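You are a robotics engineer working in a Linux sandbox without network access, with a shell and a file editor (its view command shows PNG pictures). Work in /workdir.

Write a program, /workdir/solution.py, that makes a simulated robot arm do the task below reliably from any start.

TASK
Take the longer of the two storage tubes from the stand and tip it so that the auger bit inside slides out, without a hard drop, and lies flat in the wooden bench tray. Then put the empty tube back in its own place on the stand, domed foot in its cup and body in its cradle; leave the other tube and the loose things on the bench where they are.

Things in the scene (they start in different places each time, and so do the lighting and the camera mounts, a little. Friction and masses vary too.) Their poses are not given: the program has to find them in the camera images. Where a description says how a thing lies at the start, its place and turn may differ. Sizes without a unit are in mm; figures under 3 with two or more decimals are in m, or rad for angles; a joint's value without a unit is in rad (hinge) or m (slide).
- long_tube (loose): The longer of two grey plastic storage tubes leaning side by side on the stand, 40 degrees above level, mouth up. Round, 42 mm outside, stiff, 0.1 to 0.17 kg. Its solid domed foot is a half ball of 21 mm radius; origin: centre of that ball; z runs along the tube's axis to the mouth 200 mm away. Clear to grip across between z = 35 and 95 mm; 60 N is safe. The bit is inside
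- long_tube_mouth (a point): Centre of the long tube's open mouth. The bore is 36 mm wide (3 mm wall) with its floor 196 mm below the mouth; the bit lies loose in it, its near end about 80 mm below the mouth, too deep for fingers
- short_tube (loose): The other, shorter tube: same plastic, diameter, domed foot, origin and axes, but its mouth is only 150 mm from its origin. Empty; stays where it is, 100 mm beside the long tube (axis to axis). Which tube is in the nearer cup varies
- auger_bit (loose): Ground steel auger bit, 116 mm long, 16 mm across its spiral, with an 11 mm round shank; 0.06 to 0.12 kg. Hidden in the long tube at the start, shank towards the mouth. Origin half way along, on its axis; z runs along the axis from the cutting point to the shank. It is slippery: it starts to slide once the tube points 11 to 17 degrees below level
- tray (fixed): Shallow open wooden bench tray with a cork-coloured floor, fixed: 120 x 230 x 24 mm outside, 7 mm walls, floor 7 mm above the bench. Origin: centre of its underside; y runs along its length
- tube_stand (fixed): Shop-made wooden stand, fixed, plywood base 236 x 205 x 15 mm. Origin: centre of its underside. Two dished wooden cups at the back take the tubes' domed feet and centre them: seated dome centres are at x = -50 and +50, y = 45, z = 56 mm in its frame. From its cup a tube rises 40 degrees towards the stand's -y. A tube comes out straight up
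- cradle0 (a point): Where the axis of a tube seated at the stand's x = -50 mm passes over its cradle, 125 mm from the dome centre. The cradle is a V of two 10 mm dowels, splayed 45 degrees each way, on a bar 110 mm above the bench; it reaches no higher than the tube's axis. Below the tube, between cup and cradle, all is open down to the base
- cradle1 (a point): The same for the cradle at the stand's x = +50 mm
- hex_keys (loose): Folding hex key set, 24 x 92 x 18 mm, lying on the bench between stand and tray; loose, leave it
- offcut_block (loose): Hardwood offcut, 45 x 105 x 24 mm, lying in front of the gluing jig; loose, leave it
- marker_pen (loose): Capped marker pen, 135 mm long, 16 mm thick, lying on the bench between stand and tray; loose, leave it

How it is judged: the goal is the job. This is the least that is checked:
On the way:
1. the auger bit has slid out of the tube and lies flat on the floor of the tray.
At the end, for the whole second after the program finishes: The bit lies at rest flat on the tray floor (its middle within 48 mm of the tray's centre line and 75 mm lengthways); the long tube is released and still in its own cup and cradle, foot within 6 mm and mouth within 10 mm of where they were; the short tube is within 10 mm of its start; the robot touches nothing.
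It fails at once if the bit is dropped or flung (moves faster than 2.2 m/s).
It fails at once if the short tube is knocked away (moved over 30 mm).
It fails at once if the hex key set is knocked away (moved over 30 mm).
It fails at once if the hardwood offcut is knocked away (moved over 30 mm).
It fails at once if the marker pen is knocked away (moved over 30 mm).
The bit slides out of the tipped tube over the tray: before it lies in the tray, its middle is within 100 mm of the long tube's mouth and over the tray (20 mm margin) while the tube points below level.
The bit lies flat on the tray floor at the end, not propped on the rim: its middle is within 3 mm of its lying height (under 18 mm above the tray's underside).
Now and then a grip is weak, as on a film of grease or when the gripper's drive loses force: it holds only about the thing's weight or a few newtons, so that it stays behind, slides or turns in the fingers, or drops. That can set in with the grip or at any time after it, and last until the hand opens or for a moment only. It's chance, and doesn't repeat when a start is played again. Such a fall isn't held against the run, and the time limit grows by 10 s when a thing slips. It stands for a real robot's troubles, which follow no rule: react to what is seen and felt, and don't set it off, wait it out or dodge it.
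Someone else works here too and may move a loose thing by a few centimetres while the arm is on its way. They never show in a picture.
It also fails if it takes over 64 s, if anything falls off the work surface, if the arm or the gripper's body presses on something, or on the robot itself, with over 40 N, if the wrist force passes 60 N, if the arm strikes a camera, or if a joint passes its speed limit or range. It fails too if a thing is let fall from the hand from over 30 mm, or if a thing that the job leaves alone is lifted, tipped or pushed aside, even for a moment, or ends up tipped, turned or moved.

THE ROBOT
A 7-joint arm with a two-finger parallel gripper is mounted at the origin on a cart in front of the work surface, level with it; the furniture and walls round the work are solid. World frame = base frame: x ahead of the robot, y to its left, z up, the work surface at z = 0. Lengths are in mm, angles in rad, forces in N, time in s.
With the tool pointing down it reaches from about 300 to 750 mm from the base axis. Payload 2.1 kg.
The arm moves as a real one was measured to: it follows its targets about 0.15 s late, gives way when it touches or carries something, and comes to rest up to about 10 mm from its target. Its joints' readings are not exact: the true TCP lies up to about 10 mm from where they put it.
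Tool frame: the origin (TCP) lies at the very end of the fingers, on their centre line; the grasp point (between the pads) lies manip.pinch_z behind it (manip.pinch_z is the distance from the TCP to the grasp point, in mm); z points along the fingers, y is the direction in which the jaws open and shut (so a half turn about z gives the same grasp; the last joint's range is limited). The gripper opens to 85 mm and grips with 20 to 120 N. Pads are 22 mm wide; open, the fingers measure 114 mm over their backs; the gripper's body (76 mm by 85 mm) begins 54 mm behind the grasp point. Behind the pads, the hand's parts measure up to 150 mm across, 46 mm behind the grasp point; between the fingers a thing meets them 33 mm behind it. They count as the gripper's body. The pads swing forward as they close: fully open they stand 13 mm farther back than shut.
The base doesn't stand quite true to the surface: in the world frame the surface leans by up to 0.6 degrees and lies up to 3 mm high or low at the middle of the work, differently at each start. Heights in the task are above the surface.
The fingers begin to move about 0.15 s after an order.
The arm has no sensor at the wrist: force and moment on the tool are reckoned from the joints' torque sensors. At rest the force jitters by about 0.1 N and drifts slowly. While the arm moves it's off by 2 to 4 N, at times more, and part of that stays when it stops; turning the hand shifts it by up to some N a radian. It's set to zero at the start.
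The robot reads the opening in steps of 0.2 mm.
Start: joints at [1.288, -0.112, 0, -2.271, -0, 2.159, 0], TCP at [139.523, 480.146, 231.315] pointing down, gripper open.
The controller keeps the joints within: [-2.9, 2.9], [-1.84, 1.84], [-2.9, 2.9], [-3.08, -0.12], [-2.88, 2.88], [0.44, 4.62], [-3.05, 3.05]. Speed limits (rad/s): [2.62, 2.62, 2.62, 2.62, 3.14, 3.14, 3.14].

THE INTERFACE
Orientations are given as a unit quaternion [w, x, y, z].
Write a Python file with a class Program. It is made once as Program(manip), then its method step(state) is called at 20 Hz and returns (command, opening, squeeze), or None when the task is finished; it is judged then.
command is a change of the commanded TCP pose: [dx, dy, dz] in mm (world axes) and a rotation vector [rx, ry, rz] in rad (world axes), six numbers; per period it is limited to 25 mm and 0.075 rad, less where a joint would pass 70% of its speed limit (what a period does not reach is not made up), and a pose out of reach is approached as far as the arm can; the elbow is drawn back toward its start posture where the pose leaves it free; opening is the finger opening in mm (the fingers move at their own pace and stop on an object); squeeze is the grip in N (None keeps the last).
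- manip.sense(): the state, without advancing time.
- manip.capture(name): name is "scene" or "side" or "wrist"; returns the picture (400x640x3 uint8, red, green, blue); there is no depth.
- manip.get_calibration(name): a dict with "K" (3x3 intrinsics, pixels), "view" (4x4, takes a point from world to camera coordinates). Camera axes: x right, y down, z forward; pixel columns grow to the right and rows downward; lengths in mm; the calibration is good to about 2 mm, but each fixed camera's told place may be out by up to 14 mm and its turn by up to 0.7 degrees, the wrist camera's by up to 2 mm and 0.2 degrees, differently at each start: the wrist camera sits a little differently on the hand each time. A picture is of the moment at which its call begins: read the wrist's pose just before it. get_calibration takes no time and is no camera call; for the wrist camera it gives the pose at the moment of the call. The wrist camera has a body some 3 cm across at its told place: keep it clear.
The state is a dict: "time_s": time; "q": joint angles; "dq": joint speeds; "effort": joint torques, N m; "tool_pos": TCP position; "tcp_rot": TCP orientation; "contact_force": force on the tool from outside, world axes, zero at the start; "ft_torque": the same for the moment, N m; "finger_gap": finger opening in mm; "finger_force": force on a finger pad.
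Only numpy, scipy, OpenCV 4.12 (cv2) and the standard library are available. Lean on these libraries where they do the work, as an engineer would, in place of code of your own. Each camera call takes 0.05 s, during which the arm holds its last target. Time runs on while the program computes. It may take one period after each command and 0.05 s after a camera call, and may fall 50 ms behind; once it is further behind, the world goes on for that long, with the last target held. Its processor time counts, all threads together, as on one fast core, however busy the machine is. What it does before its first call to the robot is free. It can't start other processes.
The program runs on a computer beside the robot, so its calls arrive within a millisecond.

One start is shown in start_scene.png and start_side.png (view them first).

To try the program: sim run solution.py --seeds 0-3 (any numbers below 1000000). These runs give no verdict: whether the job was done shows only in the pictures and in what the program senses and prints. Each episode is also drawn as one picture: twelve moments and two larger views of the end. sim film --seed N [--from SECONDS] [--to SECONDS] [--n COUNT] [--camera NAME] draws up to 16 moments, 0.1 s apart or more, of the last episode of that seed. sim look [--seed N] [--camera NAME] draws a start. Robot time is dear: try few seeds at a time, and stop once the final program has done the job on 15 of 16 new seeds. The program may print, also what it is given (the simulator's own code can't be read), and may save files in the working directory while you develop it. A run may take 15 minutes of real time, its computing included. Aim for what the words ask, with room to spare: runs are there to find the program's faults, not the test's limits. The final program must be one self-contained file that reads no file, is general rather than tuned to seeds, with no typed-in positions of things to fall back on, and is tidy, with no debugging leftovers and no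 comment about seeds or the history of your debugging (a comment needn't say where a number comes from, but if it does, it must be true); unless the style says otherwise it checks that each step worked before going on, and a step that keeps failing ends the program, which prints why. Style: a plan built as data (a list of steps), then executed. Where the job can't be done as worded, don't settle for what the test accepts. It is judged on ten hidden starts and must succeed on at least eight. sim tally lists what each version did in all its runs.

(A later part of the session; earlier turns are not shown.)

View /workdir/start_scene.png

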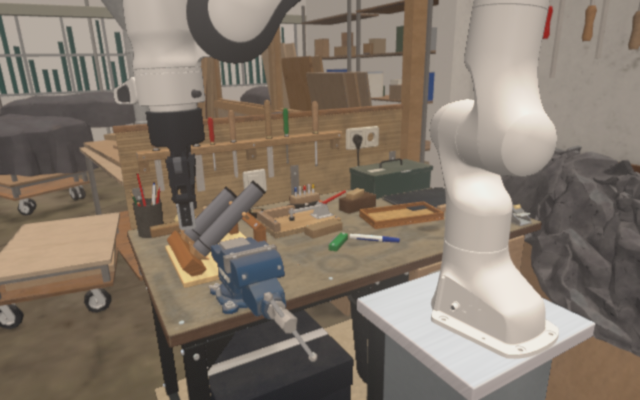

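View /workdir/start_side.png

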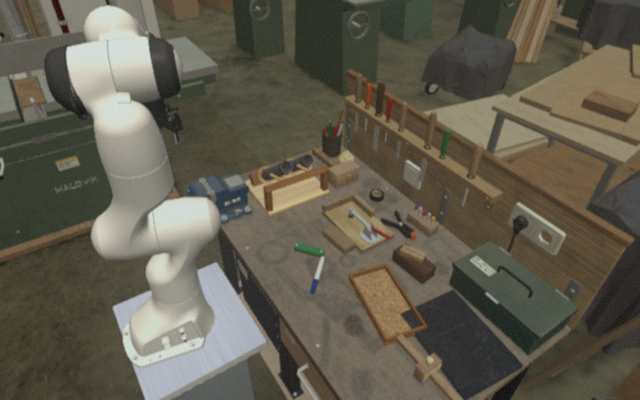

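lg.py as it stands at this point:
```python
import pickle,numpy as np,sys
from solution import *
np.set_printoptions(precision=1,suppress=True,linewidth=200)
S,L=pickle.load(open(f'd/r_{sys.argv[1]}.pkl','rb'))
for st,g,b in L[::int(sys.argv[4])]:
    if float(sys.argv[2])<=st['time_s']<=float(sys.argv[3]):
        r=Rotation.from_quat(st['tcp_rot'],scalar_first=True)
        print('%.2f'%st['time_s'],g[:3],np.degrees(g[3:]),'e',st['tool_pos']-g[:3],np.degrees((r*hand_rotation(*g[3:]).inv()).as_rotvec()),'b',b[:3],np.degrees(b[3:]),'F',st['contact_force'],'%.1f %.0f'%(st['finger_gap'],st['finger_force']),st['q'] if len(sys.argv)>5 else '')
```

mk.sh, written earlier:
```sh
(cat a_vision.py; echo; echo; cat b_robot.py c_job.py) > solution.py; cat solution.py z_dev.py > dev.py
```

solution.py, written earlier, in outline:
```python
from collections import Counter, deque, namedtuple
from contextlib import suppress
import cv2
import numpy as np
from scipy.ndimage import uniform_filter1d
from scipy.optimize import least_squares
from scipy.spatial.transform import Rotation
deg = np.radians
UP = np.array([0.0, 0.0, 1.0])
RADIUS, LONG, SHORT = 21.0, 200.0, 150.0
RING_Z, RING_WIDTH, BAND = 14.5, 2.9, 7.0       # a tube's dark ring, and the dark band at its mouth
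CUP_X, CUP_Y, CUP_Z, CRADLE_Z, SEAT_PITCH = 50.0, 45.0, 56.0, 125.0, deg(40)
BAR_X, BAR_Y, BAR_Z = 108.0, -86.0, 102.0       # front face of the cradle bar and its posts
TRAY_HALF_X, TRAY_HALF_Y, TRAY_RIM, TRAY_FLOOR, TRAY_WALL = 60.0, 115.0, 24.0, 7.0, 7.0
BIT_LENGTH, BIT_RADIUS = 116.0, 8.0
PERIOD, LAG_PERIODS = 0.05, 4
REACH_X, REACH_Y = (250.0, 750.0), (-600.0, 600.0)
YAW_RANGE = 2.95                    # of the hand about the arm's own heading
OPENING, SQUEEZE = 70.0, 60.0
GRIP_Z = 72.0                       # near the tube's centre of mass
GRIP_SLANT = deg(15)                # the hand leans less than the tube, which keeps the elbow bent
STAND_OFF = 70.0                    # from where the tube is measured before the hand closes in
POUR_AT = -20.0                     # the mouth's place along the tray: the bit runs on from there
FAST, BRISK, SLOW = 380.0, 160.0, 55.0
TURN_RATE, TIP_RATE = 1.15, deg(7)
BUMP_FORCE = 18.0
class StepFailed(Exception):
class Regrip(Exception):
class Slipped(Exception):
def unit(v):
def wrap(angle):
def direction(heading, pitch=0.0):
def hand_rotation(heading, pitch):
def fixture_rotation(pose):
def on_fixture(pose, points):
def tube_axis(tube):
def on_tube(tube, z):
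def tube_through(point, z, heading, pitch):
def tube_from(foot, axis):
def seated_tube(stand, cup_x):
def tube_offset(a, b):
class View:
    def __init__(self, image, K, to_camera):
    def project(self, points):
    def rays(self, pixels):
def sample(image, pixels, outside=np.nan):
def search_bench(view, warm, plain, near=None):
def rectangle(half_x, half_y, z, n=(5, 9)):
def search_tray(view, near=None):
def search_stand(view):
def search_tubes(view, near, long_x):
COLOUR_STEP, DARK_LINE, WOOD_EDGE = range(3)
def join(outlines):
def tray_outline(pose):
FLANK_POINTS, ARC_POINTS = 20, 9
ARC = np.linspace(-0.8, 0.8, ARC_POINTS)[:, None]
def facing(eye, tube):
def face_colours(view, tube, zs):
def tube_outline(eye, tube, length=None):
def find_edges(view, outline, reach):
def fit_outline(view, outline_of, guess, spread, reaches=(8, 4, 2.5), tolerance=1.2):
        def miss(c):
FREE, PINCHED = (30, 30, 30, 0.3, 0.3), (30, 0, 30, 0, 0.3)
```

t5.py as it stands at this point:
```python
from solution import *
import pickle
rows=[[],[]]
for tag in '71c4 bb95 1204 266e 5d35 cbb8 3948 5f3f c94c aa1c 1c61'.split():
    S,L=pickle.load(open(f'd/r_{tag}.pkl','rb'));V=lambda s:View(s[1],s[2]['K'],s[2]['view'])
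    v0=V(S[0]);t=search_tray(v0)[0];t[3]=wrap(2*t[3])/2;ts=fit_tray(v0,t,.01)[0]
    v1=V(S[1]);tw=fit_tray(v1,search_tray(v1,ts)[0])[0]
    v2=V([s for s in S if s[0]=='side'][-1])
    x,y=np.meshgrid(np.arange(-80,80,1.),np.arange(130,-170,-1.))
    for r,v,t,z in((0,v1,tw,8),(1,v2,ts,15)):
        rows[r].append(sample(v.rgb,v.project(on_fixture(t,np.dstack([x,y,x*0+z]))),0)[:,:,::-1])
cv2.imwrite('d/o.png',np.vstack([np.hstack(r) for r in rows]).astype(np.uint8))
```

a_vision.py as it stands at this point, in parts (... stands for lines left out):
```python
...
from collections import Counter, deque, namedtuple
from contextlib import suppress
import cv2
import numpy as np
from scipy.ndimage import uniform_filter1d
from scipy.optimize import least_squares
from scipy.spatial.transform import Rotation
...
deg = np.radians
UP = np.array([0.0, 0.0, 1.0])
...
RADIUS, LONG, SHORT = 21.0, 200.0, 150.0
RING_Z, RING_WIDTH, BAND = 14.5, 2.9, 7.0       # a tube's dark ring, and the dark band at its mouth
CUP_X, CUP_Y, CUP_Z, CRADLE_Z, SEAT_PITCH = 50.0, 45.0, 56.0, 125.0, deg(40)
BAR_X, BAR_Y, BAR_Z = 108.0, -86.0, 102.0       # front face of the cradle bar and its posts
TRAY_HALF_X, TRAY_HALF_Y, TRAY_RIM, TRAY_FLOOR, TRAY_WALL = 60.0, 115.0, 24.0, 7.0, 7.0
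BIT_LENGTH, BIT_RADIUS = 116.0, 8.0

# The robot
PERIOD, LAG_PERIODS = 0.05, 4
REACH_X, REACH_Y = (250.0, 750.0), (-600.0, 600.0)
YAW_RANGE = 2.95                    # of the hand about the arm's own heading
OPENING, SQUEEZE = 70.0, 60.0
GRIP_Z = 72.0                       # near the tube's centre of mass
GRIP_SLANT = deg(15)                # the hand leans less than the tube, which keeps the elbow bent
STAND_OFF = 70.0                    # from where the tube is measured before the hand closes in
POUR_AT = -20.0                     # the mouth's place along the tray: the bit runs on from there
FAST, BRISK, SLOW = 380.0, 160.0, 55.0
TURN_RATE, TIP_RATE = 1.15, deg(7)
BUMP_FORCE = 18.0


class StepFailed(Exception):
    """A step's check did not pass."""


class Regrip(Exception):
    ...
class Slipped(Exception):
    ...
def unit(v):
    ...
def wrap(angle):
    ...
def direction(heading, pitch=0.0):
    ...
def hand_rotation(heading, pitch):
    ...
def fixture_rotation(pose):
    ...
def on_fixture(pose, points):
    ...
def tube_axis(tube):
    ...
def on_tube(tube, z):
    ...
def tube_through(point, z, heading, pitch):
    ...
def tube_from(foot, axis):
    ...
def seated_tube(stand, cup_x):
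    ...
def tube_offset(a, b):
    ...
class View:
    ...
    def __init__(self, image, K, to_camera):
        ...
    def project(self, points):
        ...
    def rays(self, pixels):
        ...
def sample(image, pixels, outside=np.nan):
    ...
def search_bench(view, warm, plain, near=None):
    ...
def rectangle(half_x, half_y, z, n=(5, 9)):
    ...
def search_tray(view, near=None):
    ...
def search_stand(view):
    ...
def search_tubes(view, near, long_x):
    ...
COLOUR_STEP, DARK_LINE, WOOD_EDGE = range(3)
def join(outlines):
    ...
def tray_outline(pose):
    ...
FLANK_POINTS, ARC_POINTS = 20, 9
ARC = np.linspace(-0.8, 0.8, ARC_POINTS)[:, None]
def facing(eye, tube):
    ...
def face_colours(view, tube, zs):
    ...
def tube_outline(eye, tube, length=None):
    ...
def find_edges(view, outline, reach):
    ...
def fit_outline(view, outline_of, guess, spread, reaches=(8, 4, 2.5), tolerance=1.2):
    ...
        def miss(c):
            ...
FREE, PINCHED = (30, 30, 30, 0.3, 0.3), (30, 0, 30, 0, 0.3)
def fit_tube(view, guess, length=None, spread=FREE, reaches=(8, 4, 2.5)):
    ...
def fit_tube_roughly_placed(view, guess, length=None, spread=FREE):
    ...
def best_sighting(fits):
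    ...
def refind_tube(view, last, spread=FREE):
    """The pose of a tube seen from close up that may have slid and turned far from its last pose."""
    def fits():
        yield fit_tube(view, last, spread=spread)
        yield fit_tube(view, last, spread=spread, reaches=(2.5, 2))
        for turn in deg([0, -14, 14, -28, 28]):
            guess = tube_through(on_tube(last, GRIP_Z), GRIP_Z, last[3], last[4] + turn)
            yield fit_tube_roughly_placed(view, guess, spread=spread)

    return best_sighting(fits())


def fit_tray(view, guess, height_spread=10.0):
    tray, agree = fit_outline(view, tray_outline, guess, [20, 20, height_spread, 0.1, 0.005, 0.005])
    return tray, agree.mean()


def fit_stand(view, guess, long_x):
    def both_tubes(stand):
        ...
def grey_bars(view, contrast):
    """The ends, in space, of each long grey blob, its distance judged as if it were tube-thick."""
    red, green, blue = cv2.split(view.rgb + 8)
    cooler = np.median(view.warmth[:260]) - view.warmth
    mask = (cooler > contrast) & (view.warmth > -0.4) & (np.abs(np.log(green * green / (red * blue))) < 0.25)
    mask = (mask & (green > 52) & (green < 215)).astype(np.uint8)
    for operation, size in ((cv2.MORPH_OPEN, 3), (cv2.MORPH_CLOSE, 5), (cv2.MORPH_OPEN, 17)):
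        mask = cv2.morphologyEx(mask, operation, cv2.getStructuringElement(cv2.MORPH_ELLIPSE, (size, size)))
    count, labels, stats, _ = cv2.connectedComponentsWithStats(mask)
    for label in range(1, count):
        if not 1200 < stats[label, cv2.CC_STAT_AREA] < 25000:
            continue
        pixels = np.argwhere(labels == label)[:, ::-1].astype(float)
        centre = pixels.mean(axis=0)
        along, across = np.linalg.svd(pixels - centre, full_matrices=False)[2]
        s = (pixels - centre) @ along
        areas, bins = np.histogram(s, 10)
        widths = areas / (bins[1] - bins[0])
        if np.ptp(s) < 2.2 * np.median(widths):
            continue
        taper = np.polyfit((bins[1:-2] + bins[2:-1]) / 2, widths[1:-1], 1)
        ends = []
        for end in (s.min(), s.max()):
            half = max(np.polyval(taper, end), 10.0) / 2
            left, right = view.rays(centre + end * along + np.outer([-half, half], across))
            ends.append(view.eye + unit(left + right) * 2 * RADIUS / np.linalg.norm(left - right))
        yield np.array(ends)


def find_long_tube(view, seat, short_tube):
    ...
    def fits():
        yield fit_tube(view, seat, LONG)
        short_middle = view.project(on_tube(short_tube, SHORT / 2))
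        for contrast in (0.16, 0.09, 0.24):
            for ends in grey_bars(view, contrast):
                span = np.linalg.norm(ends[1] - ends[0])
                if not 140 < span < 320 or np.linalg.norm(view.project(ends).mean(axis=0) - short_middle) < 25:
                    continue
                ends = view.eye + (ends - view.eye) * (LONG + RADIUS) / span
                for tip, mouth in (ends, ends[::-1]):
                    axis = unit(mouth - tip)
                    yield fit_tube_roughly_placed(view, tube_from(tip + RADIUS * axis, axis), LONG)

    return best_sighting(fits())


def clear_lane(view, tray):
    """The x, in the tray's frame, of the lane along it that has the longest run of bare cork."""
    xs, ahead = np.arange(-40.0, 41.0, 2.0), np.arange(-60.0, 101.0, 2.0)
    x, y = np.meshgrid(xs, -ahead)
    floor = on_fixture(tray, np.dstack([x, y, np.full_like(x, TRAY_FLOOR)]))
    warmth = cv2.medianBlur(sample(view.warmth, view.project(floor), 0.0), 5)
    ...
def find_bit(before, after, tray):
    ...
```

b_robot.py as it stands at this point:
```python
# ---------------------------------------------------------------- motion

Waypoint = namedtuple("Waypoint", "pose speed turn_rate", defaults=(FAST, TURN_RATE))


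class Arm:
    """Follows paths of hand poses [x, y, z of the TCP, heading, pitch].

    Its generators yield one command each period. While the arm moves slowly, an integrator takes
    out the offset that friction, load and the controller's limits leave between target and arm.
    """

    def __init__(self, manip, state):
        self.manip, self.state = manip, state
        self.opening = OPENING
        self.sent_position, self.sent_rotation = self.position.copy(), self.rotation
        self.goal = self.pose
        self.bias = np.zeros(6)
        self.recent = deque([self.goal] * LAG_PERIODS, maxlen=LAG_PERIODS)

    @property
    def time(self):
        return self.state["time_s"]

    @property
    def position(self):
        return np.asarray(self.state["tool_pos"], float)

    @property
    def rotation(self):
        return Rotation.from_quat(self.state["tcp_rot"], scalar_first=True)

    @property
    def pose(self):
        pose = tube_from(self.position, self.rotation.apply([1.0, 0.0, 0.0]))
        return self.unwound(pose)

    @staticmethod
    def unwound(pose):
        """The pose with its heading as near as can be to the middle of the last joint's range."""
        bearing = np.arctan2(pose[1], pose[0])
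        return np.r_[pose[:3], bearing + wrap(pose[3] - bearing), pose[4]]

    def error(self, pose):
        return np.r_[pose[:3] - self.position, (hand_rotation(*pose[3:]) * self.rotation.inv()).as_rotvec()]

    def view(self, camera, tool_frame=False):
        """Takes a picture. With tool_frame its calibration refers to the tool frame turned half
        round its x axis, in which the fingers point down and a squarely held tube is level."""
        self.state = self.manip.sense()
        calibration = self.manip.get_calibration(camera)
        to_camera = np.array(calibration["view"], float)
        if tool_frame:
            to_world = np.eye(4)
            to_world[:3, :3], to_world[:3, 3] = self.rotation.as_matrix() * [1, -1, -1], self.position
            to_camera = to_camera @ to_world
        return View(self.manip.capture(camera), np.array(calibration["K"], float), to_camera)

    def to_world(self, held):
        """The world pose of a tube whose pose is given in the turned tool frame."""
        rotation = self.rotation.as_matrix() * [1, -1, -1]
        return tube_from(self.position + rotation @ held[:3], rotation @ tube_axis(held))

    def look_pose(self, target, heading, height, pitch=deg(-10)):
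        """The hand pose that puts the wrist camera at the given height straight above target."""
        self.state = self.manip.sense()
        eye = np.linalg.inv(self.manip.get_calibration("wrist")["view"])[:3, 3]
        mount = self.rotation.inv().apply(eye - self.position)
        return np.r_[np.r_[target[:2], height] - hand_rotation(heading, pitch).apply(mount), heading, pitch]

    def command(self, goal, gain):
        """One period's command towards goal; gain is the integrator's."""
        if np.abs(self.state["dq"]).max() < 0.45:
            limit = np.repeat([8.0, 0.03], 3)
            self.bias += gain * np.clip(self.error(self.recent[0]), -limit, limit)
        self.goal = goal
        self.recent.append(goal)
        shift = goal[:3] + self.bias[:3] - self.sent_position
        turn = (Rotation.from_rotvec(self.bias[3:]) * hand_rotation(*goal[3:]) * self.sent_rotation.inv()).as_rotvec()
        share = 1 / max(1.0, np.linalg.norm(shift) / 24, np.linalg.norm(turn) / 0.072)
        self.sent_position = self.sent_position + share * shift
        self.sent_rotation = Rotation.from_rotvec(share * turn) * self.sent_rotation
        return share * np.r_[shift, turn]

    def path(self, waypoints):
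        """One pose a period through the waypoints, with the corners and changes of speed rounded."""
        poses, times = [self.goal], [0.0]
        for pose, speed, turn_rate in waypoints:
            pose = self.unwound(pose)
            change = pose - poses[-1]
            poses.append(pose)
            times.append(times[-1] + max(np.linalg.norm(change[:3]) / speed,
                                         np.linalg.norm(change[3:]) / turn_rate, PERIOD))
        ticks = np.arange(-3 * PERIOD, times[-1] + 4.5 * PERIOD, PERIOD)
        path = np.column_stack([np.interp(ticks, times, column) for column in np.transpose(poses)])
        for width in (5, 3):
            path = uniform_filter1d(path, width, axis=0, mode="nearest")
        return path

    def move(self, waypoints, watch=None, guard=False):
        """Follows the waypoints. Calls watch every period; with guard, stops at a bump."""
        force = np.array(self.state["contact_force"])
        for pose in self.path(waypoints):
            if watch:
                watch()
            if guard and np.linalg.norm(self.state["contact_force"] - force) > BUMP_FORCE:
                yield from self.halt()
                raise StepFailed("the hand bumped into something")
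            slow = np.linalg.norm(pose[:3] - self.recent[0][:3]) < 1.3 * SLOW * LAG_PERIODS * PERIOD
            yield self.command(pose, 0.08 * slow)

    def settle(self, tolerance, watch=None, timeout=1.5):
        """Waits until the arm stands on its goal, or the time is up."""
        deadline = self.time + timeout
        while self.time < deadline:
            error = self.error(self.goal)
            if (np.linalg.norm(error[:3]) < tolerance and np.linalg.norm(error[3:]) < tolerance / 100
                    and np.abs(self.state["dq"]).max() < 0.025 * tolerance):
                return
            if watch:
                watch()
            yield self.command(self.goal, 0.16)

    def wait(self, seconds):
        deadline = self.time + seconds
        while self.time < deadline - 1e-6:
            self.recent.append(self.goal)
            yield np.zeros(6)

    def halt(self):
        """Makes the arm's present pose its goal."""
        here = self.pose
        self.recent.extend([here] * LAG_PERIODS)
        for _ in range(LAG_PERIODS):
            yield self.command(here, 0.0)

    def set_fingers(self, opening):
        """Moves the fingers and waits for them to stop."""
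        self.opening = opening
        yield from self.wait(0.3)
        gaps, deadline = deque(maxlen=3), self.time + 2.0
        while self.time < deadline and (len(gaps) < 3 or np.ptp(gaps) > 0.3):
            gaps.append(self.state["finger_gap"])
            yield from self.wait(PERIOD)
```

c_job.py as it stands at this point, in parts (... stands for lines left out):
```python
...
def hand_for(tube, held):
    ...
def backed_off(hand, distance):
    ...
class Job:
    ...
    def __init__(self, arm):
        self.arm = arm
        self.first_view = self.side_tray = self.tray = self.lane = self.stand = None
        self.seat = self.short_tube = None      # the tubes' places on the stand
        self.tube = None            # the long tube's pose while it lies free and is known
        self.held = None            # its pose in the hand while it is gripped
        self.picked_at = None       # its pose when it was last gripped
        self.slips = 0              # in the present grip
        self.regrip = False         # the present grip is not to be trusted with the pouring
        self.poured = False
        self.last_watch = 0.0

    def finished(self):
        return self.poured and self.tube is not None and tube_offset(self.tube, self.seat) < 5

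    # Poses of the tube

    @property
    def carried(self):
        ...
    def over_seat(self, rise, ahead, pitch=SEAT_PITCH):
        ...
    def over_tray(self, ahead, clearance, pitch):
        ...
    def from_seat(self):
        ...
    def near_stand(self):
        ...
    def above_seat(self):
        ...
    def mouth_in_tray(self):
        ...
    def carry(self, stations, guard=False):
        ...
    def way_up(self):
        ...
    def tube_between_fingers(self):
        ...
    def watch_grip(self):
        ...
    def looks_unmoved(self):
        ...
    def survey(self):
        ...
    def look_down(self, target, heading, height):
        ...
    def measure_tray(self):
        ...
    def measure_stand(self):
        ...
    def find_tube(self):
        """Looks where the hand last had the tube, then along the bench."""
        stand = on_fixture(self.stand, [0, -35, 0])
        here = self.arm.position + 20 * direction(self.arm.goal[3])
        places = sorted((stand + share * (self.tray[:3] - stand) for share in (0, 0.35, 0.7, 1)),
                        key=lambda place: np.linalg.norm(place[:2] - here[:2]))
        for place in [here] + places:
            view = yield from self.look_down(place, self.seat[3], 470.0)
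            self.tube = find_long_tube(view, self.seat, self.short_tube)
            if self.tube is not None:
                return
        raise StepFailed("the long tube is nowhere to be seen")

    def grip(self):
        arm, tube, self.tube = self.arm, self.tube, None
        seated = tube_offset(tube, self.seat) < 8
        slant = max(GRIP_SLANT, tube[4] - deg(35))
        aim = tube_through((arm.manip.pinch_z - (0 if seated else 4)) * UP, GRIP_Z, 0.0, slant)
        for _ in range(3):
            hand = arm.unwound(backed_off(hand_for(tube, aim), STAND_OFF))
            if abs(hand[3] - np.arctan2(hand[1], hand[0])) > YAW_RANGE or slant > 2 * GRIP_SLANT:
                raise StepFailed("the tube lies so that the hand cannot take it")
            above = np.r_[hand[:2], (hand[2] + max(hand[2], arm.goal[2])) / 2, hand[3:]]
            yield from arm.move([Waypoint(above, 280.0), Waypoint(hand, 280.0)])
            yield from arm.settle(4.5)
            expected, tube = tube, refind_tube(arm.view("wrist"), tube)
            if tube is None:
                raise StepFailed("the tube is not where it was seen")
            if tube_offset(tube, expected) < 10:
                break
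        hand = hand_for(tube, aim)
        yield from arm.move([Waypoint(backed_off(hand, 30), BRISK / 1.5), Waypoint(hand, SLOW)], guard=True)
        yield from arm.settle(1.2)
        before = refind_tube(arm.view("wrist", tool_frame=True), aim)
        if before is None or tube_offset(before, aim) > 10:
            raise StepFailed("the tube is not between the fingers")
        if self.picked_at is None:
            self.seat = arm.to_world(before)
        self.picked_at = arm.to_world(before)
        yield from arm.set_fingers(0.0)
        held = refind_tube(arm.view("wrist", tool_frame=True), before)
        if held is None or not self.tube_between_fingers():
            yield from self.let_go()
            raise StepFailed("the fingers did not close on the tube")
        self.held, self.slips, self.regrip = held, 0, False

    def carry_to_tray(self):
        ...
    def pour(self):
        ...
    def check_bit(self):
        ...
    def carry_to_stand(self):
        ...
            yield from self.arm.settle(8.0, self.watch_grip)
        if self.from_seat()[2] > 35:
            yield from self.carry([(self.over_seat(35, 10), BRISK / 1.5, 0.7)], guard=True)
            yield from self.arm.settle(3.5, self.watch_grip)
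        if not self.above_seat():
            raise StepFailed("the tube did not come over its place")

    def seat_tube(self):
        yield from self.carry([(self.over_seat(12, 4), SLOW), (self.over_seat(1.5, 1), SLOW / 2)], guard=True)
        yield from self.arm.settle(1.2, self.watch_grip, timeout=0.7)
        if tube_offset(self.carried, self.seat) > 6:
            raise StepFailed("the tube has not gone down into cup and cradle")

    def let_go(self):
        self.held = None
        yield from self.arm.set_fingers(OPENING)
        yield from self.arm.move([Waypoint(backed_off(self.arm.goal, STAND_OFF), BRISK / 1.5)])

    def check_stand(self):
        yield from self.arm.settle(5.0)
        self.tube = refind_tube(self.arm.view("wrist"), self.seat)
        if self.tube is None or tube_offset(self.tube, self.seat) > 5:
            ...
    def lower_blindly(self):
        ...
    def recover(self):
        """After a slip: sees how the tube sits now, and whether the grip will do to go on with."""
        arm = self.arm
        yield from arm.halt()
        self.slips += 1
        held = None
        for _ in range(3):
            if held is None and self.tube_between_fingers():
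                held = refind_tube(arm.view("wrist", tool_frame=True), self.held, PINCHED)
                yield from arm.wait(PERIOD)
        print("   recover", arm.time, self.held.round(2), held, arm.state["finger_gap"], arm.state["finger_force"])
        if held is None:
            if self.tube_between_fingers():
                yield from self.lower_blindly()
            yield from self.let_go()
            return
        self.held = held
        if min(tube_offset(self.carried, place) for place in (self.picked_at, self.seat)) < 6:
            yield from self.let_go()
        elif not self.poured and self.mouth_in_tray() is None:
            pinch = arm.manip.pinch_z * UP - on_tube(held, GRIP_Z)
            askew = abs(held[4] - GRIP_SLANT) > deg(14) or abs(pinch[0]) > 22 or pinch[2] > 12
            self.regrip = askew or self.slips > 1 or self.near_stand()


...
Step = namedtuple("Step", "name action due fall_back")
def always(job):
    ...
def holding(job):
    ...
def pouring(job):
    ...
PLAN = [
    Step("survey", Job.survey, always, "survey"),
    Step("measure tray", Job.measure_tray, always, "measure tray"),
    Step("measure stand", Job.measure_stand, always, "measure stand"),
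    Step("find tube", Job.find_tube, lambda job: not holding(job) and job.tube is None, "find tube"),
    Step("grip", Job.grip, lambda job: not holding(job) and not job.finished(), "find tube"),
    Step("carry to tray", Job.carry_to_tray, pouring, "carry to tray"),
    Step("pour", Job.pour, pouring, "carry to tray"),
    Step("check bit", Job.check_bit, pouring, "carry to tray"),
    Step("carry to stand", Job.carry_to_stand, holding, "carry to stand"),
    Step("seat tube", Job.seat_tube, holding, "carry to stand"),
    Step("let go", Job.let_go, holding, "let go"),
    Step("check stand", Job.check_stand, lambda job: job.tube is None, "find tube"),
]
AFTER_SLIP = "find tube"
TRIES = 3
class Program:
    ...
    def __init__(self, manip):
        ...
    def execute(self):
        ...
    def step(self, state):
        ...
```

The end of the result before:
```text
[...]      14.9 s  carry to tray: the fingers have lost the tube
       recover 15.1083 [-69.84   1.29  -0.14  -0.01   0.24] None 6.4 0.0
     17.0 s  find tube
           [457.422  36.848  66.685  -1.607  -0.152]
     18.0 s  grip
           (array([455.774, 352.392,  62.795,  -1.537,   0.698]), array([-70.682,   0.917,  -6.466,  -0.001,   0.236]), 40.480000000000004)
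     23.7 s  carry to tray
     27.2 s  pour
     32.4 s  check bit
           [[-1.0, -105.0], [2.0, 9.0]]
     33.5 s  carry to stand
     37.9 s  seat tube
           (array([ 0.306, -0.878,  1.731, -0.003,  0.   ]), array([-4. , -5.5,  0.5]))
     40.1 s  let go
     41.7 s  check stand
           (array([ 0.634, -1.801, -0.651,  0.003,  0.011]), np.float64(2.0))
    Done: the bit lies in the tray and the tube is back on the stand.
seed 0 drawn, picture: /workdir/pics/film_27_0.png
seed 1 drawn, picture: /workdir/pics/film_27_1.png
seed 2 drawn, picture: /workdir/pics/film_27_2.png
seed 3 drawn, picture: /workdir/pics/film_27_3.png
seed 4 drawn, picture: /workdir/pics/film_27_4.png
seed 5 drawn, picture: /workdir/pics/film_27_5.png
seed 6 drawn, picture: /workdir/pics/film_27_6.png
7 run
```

```bash
cd /workdir; python3 - <<'E'
import pickle,cv2,numpy as np
a=[]
for tag,t0,t1 in (('cbb8',27,39),('1204',17,23.6),('3948',16.5,23.7),('266e',22,27.4)):
    S,L=pickle.load(open(f'd/r_{tag}.pkl','rb'))
    for s in [s for s in S if t0<s[3]['time_s']<t1][:6 if tag=='cbb8' else 2]:
        im=s[1][:,:,::-1].copy();cv2.putText(im,tag+' %.2f'%s[3]['time_s'],(5,20),0,.6,(0,255,255),2);a.append(im)
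while len(a)%3:a.append(a[0]*0)
cv2.imwrite('d/o.png',np.vstack([np.hstack(a[i:i+3]) for i in range(0,len(a),3)]))
E
python3 lg.py cbb8 32 44 5
```

View /workdir/d/o.png

```text
32.27 [515.6 229.6 313.1] [-98.2 -10.2] e [2.1 1.4 2.8] [0.1 0.3 1.2] b [ 4.5 -3.4  3.5] [ 0.9 -0.2 -0. ] F [ 2.1 -3.9 -0.1] 69.9 0 
32.52 [499.5 190.8 282.1] [-98.9 -12.3] e [17.1 34.6 28.8] [-2.2  1.1  1.2] b [ 4.5 -3.3  3.5] [ 0.9 -0.2 -0.1] F [ 3.  -2.9  2. ] 69.9 0 
32.77 [477.9 138.8 240.5] [-99.9 -15.1] e [27.2 38.6 27.7] [-4.1  3.2  0.6] b [ 4.5 -3.3  3.5] [ 0.9 -0.2 -0.1] F [ 2.3 -3.5 -1.1] 69.9 0 
33.02 [456.5  87.  198.8] [-100.9  -18. ] e [23.9 35.4 27.8] [-3.6  3.6  0.6] b [ 4.5 -3.3  3.5] [ 0.9 -0.2 -0.1] F [ 1.8 -5.5  0.7] 69.9 0 
33.27 [444.9  59.2 144. ] [-101.5  -19.5] e [10.5 13.9 41. ] [-1.9  3.1  0.1] b [ 4.5 -3.3  3.5] [ 0.9 -0.2 -0.1] F [ 2.5 -5.3 -0.1] 69.9 0 
33.52 [444.7  58.7  74.6] [-101.5  -19.5] e [-6.2 -1.9 62. ] [ 0.2  1.8 -0.4] b [ 4.5 -3.3  3.5] [ 0.9 -0.2 -0.1] F [ 1.1 -5.6 -0.1] 69.9 0 
33.77 [444.7  58.7  38.1] [-101.5  -19.5] e [-9.1  0.3 31.7] [ 0.5  1.7 -0.4] b [ 4.5 -3.3  3.5] [ 0.9 -0.2 -0.1] F [ 3.4 -5.5 -0.6] 69.9 0 
34.02 [444.7  58.7  37.6] [-101.5  -19.5] e [-4.3  0.9 -2.1] [-0.1  1.8 -0.1] b [ 7.4 -3.5  3.8] [ 0.9 -1.  -0. ] F [ 1.4 -3.8  0.7] 69.9 0 
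34.33 [446.   64.2  53. ] [-101.3  -17.7] e [  2.1  -4.2 -14.8] [ 1.9  0.2 -0.2] b [ 7.  -4.   3.9] [ 0.9 -1.4 -0. ] F [ 2.3 -4.6 -0.1] 69.9 0 
34.58 [447.9  72.1  75.3] [-101.1  -15.1] e [  8.4  -5.2 -21.8] [ 2.8 -0.9  0.4] b [ 7.  -4.   3.9] [ 0.9 -1.4 -0. ] F [ 3.3 -5.5 -1.3] 69.9 0 
34.83 [447.9  72.1  75.3] [-101.1  -15.1] e [14.3  3.3  3.3] [ 0.7 -1.9  0.3] b [ 4.4 -5.1  3. ] [ 0.7 -0.8 -0.1] F [ 2.4 -4.9  1.1] 69.9 0 
35.08 [447.9  72.1  75.3] [-101.1  -15.1] e [ 6.4  1.  -1.2] [ 0.1 -0.9  0.1] b [-1.6 -6.8  2.6] [ 0.3  0.2 -0.3] F [ 1.2 -4.4  0.4] 69.9 0 
35.33 [447.9  72.1  75.3] [-101.1  -15.1] e [ 3.3 -1.5 -3. ] [-0.4 -0.3 -0.1] b [-5.2 -6.3  4.4] [ 0.5  0.7 -0.3] F [ 2.2 -4.4 -0.9] 69.9 0 
35.62 [448.3  73.9  68.8] [-101.1  -15.2] e [ 0.8 -3.3  4.1] [-0.3  0.2 -0.1] b [-5.9 -5.6  5.6] [ 0.6  0.6 -0.2] F [ 2.6 -4.3  0.4] 69.9 0 
35.88 [449.8  80.4  44.9] [-101.1  -15.5] e [-6.7 -7.2 24.5] [-0.6  0.8  0.2] b [-6.  -5.5  5.7] [ 0.6  0.6 -0.2] F [ 1.3 -4.4 -0.7] 69.9 0 
36.12 [450.8  85.2  27.6] [-101.1  -15.6] e [-15.5  -4.   22.9] [-0.2  2.  -0.2] b [-5.4 -5.4  5.1] [ 0.6  0.5 -0.2] F [ 2.3 -3.  -0.6] 69.9 0 
36.38 [451.5  88.8  14.4] [-101.1  -15.6] e [-14.3  -3.9  16.6] [-0.3  1.9 -0.2] b [-2.2 -5.   2.2] [ 0.8 -0.2 -0.1] F [ 1.3 -4.7  1.2] 69.9 0 
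36.62 [451.8  90.5   8.1] [-101.1  -15.6] e [-10.4  -1.7   8.6] [-0.1  1.2 -0.2] b [ 1.  -4.8  0.1] [ 0.8 -0.8 -0. ] F [ 1.5 -4.1 -0.3] 69.9 0 
36.88 [451.8  90.5   8. ] [-101.1  -15.6] e [-3.5  0.5  6.4] [ 0.2  0.1 -0. ] b [ 4.7 -4.9 -4.2] [ 0.7 -1.1  0. ] F [-0.8 -5.1  5. ] 70.1 3 
37.12 [451.8  90.5   8. ] [-101.1  -15.6] e [-0.4  0.8  5.8] [ 0.3 -0.3  0.1] b [ 5.8 -5.5 -9. ] [ 0.5 -0.9 -0. ] F [-4.  -5.2 11.1] 70.1 6 
37.38 [451.8  90.5   8. ] [-101.1  -15.6] e [-0.3  0.9  5.6] [ 0.4 -0.3  0. ] b [  6.1  -6.2 -13.6] [ 0.2 -0.7 -0. ] F [-6.5 -5.6 16. ] 70.1 8 
37.62 [451.8  90.5   8. ] [-101.1  -15.6] e [-0.1  1.   5.4] [ 0.5 -0.3 -0.1] b [  6.2  -6.9 -18. ] [-0.1 -0.4 -0. ] F [-8.4 -7.1 20.9] 70.1 11 
37.88 [451.8  90.5   8. ] [-101.1  -15.6] e [-0.   1.1  5.2] [ 0.5 -0.4 -0.1] b [  6.3  -7.7 -22.1] [-0.5 -0.2  0.1] F [-10.5  -7.4  25.7] 70.1 13 
38.12 [451.8  90.5   8. ] [-101.1  -15.6] e [-0.   0.8  4.9] [ 0.4 -0.4  0.2] b [  6.3  -8.5 -26.2] [-0.9  0.1  0.1] F [-12.9  -6.5  30.6] 70.1 15 
38.42 [451.8  90.5   8. ] [-101.1  -15.6] e [-0.1  0.4  4.7] [ 0.2 -0.4  0.7] b [  6.3  -8.6 -27. ] [-0.9  0.2 -0. ] F [-14.5  -6.9  33. ] 70.1 17 
38.67 [451.8  90.5   8. ] [-101.1  -15.6] e [13.3 -3.3  9.6] [-0.5 -2.2  0.2] b [  6.3  -8.6 -27. ] [-0.9  0.2 -0. ] F [-9.1 -8.2 36.4] 40.3 75 
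39.02 [452.1  90.4   8.7] [-101.1  -15.6] e [12.9 -3.2  8.9] [-0.5 -2.1  0.2] b [  4.4  -7.8 -28.9] [-0.8  0.6 -0.1] F [-8.  -8.3 35.4] 40.3 76 
39.33 [456.3  89.4  18. ] [-101.   -15.5] e [ 8.8 -2.2 -0.4] [-0.6 -1.9  0. ] b [  1.2  -6.5 -32.1] [-0.6  1.3 -0.1] F [-7.9 -8.  35.2] 40.3 76 
39.62 [461.8  88.   30.6] [-100.8  -15.5] e [  3.4  -0.9 -12.7] [-1.1 -1.5 -0.2] b [ -2.   -5.5 -32.9] [-0.2  2.  -0.1] F [-9.1 -7.3 32.6] 40.3 77 
39.92 [465.   87.1  55.1] [-100.8  -12.3] e [  0.1  -0.4 -35.6] [ 2.  -0.6 -0.1] b [ -3.   -5.3 -31.9] [-0.   2.2 -0.1] F [-3.3 -6.2 14.6] 40.2 68 
40.17 [464.5  87.6  95.5] [-100.7   -5.4] e [  1.7  -0.3 -70.8] [5.7 0.3 0.3] b [ -3.   -5.3 -31.9] [-0.   2.2 -0.1] F [ 1.6 -4.4 -0.8] 40.2 61 
40.48 [455.5 105.  150.7] [-98.8  -2.9] e [ 12.6  -9.8 -85.9] [ 2.1  1.2 -1. ] b [ -3.   -5.3 -31.9] [-0.   2.2 -0.1] F [ 1.7 -5.2 -3.5] 40.2 61 
40.77 [449.  144.8 195. ] [-96.9  -1.8] e [  8.8 -30.8 -70.9] [ 1.4  1.5 -1.3] b [ -3.   -5.3 -31.9] [-0.   2.2 -0.1] F [ 2.  -7.5 -1.2] 40.2 61 
41.08 [457.9 212.4 199.3] [-96.8   1.8] e [-10.7 -49.8 -32.2] [3.7 0.9 0.4] b [ -3.   -5.3 -31.9] [-0.   2.2 -0.1] F [ 2.8 -5.5  0.1] 40.2 61 
41.38 [467.5 280.3 201.1] [-96.8   5.5] e [-17.  -43.2 -31.9] [4.  0.7 0.9] b [ -3.   -5.3 -31.9] [-0.   2.2 -0.1] F [ 1.7 -4.5 -0.1] 40.2 61 
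41.67 [471.3 307.3 201.8] [-96.8   7. ] e [-10.5  -8.9 -33.4] [2.3 1.3 0.8] b [ -3.   -5.3 -31.9] [-0.   2.2 -0.1] F [ 3.3 -3.6  0.5] 40.2 61 
41.98 [471.3 307.3 201.8] [-96.8   7. ] e [ -3.1   1.1 -34.8] [0.8 1.9 0.3] b [  1.2  -7.1 -26.1] [-0.9  0.9 -0.5] F [ 2.1 -2.4 -0.5] 40.2 61 
42.27 [471.3 307.3 201.8] [-96.8   7. ] e [  1.8   1.  -29.9] [ 0.   0.9 -0. ] b [  1.1  -7.  -19.7] [-1.1 -0.2 -0.6] F [ 1.8 -3.3 -1.6] 40.2 61 
42.58 [471.3 307.3 201.8] [-96.8   7. ] e [  2.7   2.  -25.8] [-0.3  0.3 -0.1] b [ -0.6  -8.7 -13.3] [-1.  -0.7 -0.5] F [ 0.5 -4.2 -0.8] 40.2 61 
42.83 [471.3 307.3 201.8] [-96.8   7. ] e [  3.    0.6 -18.9] [-0.4 -0.1 -0.2] b [-3.  -9.7 -6.9] [-0.7 -0.7 -0.4] F [ 1.8 -2.6 -0.9] 40.2 61 
43.12 [471.3 307.3 201.8] [-96.8   7. ] e [  1.8  -0.8 -12.3] [-0.5 -0.4 -0.2] b [-4.8 -9.4 -0.5] [-0.3 -0.5 -0.2] F [ 1.6 -3.  -2.4] 40.2 61 
43.42 [471.4 307.5 198.2] [-96.8   8.1] e [ 1.2 -2.3 -2. ] [ 0.5 -0.7 -0.2] b [-5.5 -8.7  2.9] [-0.1 -0.2 -0.1] F [ 2.  -2.5 -1.7] 40.2 61 
43.73 [471.5 308.9 175.2] [-96.8  15.2] e [-5.9 -3.7 19.9] [ 6.6 -0.8  0.2] b [-5.6 -8.3  3.7] [ 0.1 -0.2 -0.1] F [ 2.3 -4.7 -0.1] 40.2 61
```

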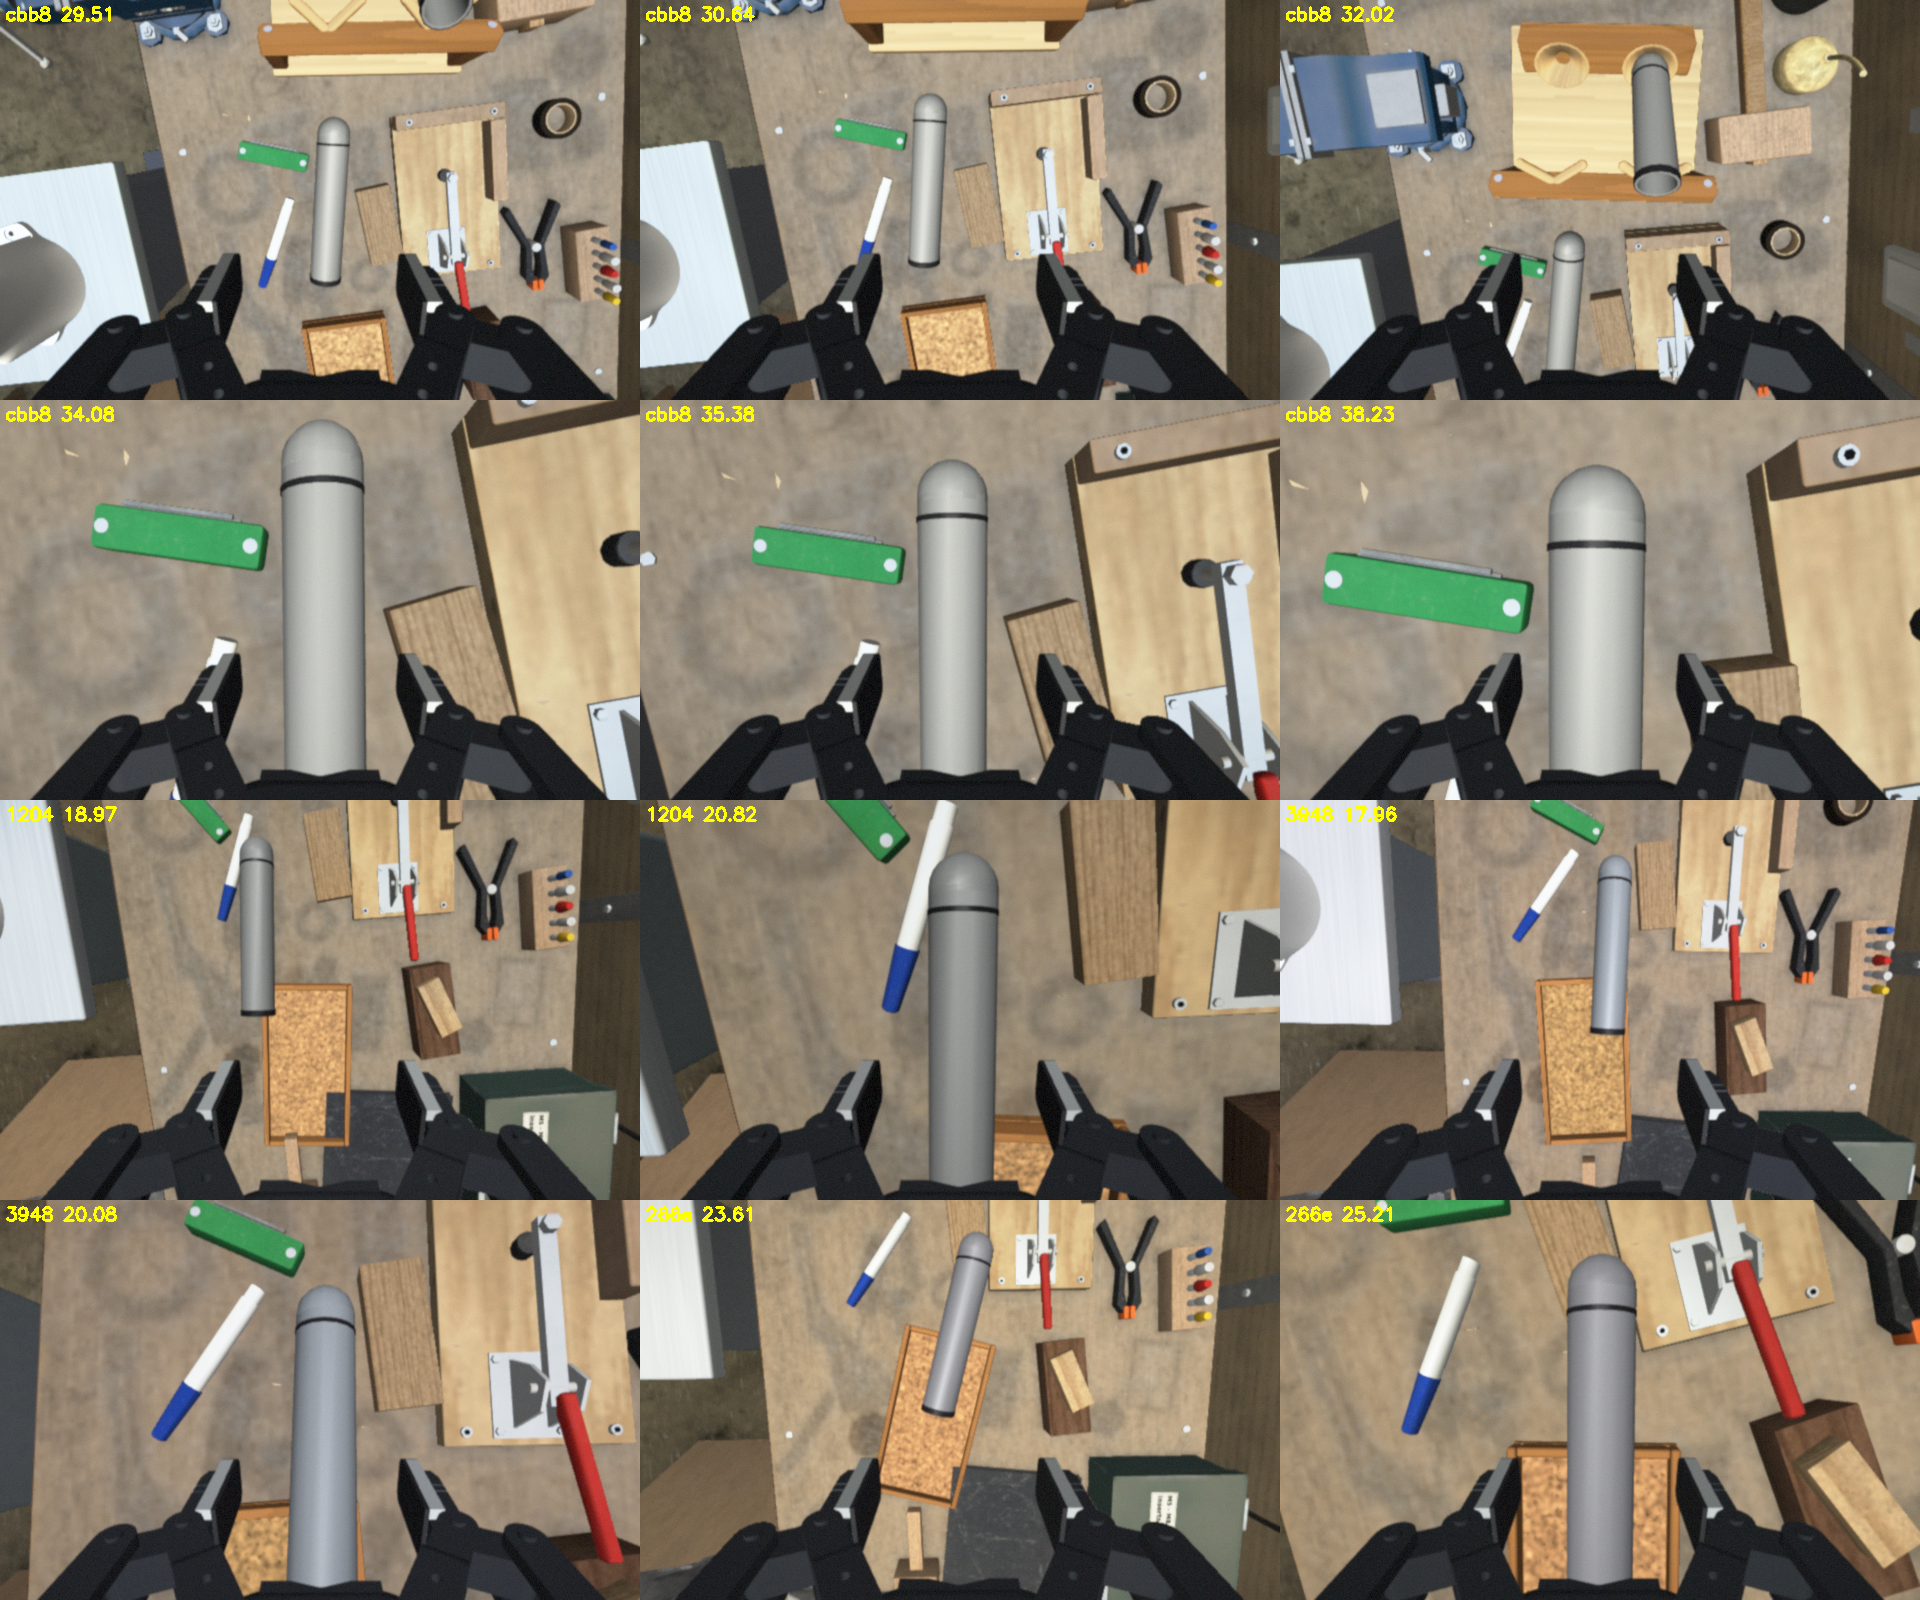

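```bash
cd /workdir; python3 - <<'E'
s=open('a_vision.py').read()
s=s.replace("(green < 215)","(green < 250)").replace("(0.16, 0.09, 0.24)","(0.12, 0.06, 0.2)")
s=s.replace("    return best_sighting(fits())\n\n\ndef clear_lane",'''    def plausible(tube):
        ends = np.array([tube[:3], on_tube(tube, LONG)])
        return ends[:, 2].min() > seat[2] - CUP_Z + 4 and view.project(ends)[:, 1].max() < 350

    return best_sighting(fit for fit in fits() if plausible(fit[0]))


def roomiest_grip(view, tube):
    """Where along a fallen tube the ground on both sides is barest, as room for the fingers."""
    side = direction(tube[3] + np.pi / 2)
    zs, aside = np.arange(30.0, 106.0, 2.0), np.r_[-46:-25:3, 26:47:3]
    ground = tube[:3] + zs[:, None, None] * tube_axis(tube) + aside[:, None] * side - 8 * UP
    colours = np.log(sample(view.rgb, view.project(ground), 0.0) + 8)
    odd = colours - np.median(colours, axis=(0, 1))
    odd = np.linalg.norm(odd - 0.7 * odd.mean(axis=2, keepdims=True), axis=2).mean(axis=1)
    cost = uniform_filter1d(odd, 17) + 3e-4 * np.abs(zs - GRIP_Z)
    return zs[np.argmin(np.where((zs >= 46) & (zs <= 90), cost, np.inf))]


def clear_lane''')
s=s.replace("OPENING, SQUEEZE = 70.0, 60.0","OPENING, NARROW_OPENING, SQUEEZE = 70.0, 58.0, 60.0").replace("BUMP_FORCE = 18.0","BUMP_FORCE = 13.0")
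open('a_vision.py','w').write(s)

s=open('b_robot.py').read()
a=s.index("    def move(");b=s.index("    def wait(")
s=s[:a]+'''    def move(self, waypoints, watch=None, guard=False):
        """Follows the waypoints. Calls watch every period; with guard, stops at a bump."""
        self.free_force = np.array(self.state["contact_force"])
        for pose in self.path(waypoints):
            if watch:
                watch()
            if guard and self.pressing():
                yield from self.halt()
                raise StepFailed("the hand bumped into something")
            slow = np.linalg.norm(pose[:3] - self.recent[0][:3]) < 1.3 * SLOW * LAG_PERIODS * PERIOD
            yield self.command(pose, 0.08 * slow)

    def pressing(self):
        """Whether the hand, or an open finger, has met something since the last move began."""
        return (np.linalg.norm(self.state["contact_force"] - self.free_force) > BUMP_FORCE
                or self.opening > 0 and self.state["finger_force"] > 4)

    def settle(self, tolerance, watch=None, timeout=1.5):
        """Waits until the arm stands on its goal, presses on something, or the time is up."""
        deadline = self.time + timeout
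        while self.time < deadline and not self.pressing():
            error = self.error(self.goal)
            if (np.linalg.norm(error[:3]) < tolerance and np.linalg.norm(error[3:]) < tolerance / 100
                    and np.abs(self.state["dq"]).max() < 0.025 * tolerance):
                return
            if watch:
                watch()
            yield self.command(self.goal, 0.16)

'''+s[b:]
s=s.replace("        self.bias = np.zeros(6)\n","        self.bias = np.zeros(6)\n        self.free_force = np.zeros(3)\n")
open('b_robot.py','w').write(s)

s=open('c_job.py').read()
s=s.replace('''            if self.tube is not None:
                return
''','''            if self.tube is not None:
                self.grip_z = GRIP_Z if self.on_stand(self.tube) else roomiest_grip(view, self.tube)
                return
''')
s=s.replace("    def finished(self):",'''    def on_stand(self, tube):
        return tube_offset(tube, self.seat) < 20

    def finished(self):''')
s=s.replace("        self.held = None            # its","        self.grip_z = GRIP_Z        # where along it the next grip goes\n        self.held = None            # its")
s=s.replace("seated = tube_offset(tube, self.seat) < 8\n","seated = self.on_stand(tube)\n        arm.opening = OPENING if seated else NARROW_OPENING\n")
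s=s.replace("(arm.manip.pinch_z - (0 if seated else 4)) * UP, GRIP_Z, 0.0, slant)","(arm.manip.pinch_z - (0 if seated else 4)) * UP, self.grip_z, 0.0, slant)")
s=s.replace('''        yield from arm.move([Waypoint(backed_off(hand, 30), BRISK / 1.5), Waypoint(hand, SLOW)], guard=True)
        yield from arm.settle(1.2)
''','''        yield from arm.move([Waypoint(backed_off(hand, 35), BRISK / 1.5)], guard=True)
        if not seated:
            yield from arm.settle(2.5)
        yield from arm.move([Waypoint(hand, SLOW)], guard=True)
        yield from arm.settle(1.2)
        if arm.pressing():
            raise StepFailed("something is in the fingers' way")
''')
s=s.replace("pinch = arm.manip.pinch_z * UP - on_tube(held, GRIP_Z)","pinch = arm.manip.pinch_z * UP - on_tube(held, self.grip_z)")
a=s.index("    def seat_tube");b=s.index("    def let_go")
s=s[:a]+'''    def seat_tube(self):
        with suppress(StepFailed):      # a bump may be the seat itself: the tube's pose decides
            yield from self.carry([(self.over_seat(12, 4), SLOW), (self.over_seat(1.5, 1), SLOW / 2)], guard=True)
            yield from self.arm.settle(1.2, self.watch_grip, timeout=0.7)
        if tube_offset(self.carried, self.seat) > 7:
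            yield from self.carry([(self.over_seat(30, 10), SLOW)])
            yield from self.arm.settle(2.0, self.watch_grip)
            raise StepFailed("the tube has not gone down into cup and cradle")

'''+s[b:]
s=s.replace("set_fingers(OPENING)","set_fingers(OPENING if self.arm.position[2] > 60 else NARROW_OPENING)")
open('c_job.py','w').write(s)
E
sh mk.sh; cat > t9.py <<'E'
from solution import *
import pickle,time
np.set_printoptions(precision=2,suppress=True,linewidth=200)
for tag,t0,t1 in (('cbb8',27,33),('1204',17,19.5),('3948',16.5,18.5),('266e',22,24),('bb95',16,17.5),('71c4',16,17.5)):
    S,L=pickle.load(open(f'd/r_{tag}.pkl','rb'));V=lambda s:View(s[1],s[2]['K'],s[2]['view'])
    v0=V(S[0]);st=search_stand(v0)[0];v=V(S[2]);fits={x:fit_stand(v,search_tubes(v,st,x)[0],x) for x in(-50,50)};lx=max(fits,key=lambda x:fits[x][1])
    seat,short=seated_tube(fits[lx][0],lx),seated_tube(fits[lx][0],-lx)
    for s in [S[2]]+[s for s in S if t0<s[3]['time_s']<t1]:
        t=time.time();f=find_long_tube(V(s),seat+([0,300,0,0,0] if s is S[2] else 0),short);print(tag,s[3]['time_s'],f,f is not None and roomiest_grip(V(s),f),round(time.time()-t,2))
E
python3 t9.py
```

```text
cbb8 6.9667 [484.97 375.72  58.19  -1.72   0.68] 68.0 0.06
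cbb8 29.5083 None False 0.24
cbb8 30.6417 None False 0.43
cbb8 32.0167 None False 0.87
1204 7.125 [543.42 349.52  59.57  -1.63   0.68] 80.0 0.05
1204 18.9667 [425.73  25.18  42.1   -1.67   0.07] 90.0 0.37
3948 6.5167 [457.88 349.09  61.7   -1.54   0.69] 64.0 0.05
3948 17.9583 [457.05  34.41  94.47  -1.61  -0.29] 88.0 0.24
266e 7.1667 [525.65 339.52  57.12  -1.58   0.69] 72.0 0.15
266e 23.6083 [518.73 -19.71  48.74  -1.84  -0.03] 72.0 0.05
bb95 7.2667 [547.6  375.83  56.58  -1.54   0.69] 58.0 0.06
bb95 17.3083 [546.03 366.75  53.96  -1.54   0.76] 72.0 0.02
71c4 7.4583 [565.76 366.94  63.21  -1.73   0.68] 68.0 0.05
71c4 17.1667 [565.05 365.13  62.41  -1.73   0.69] 72.0 0.02
```

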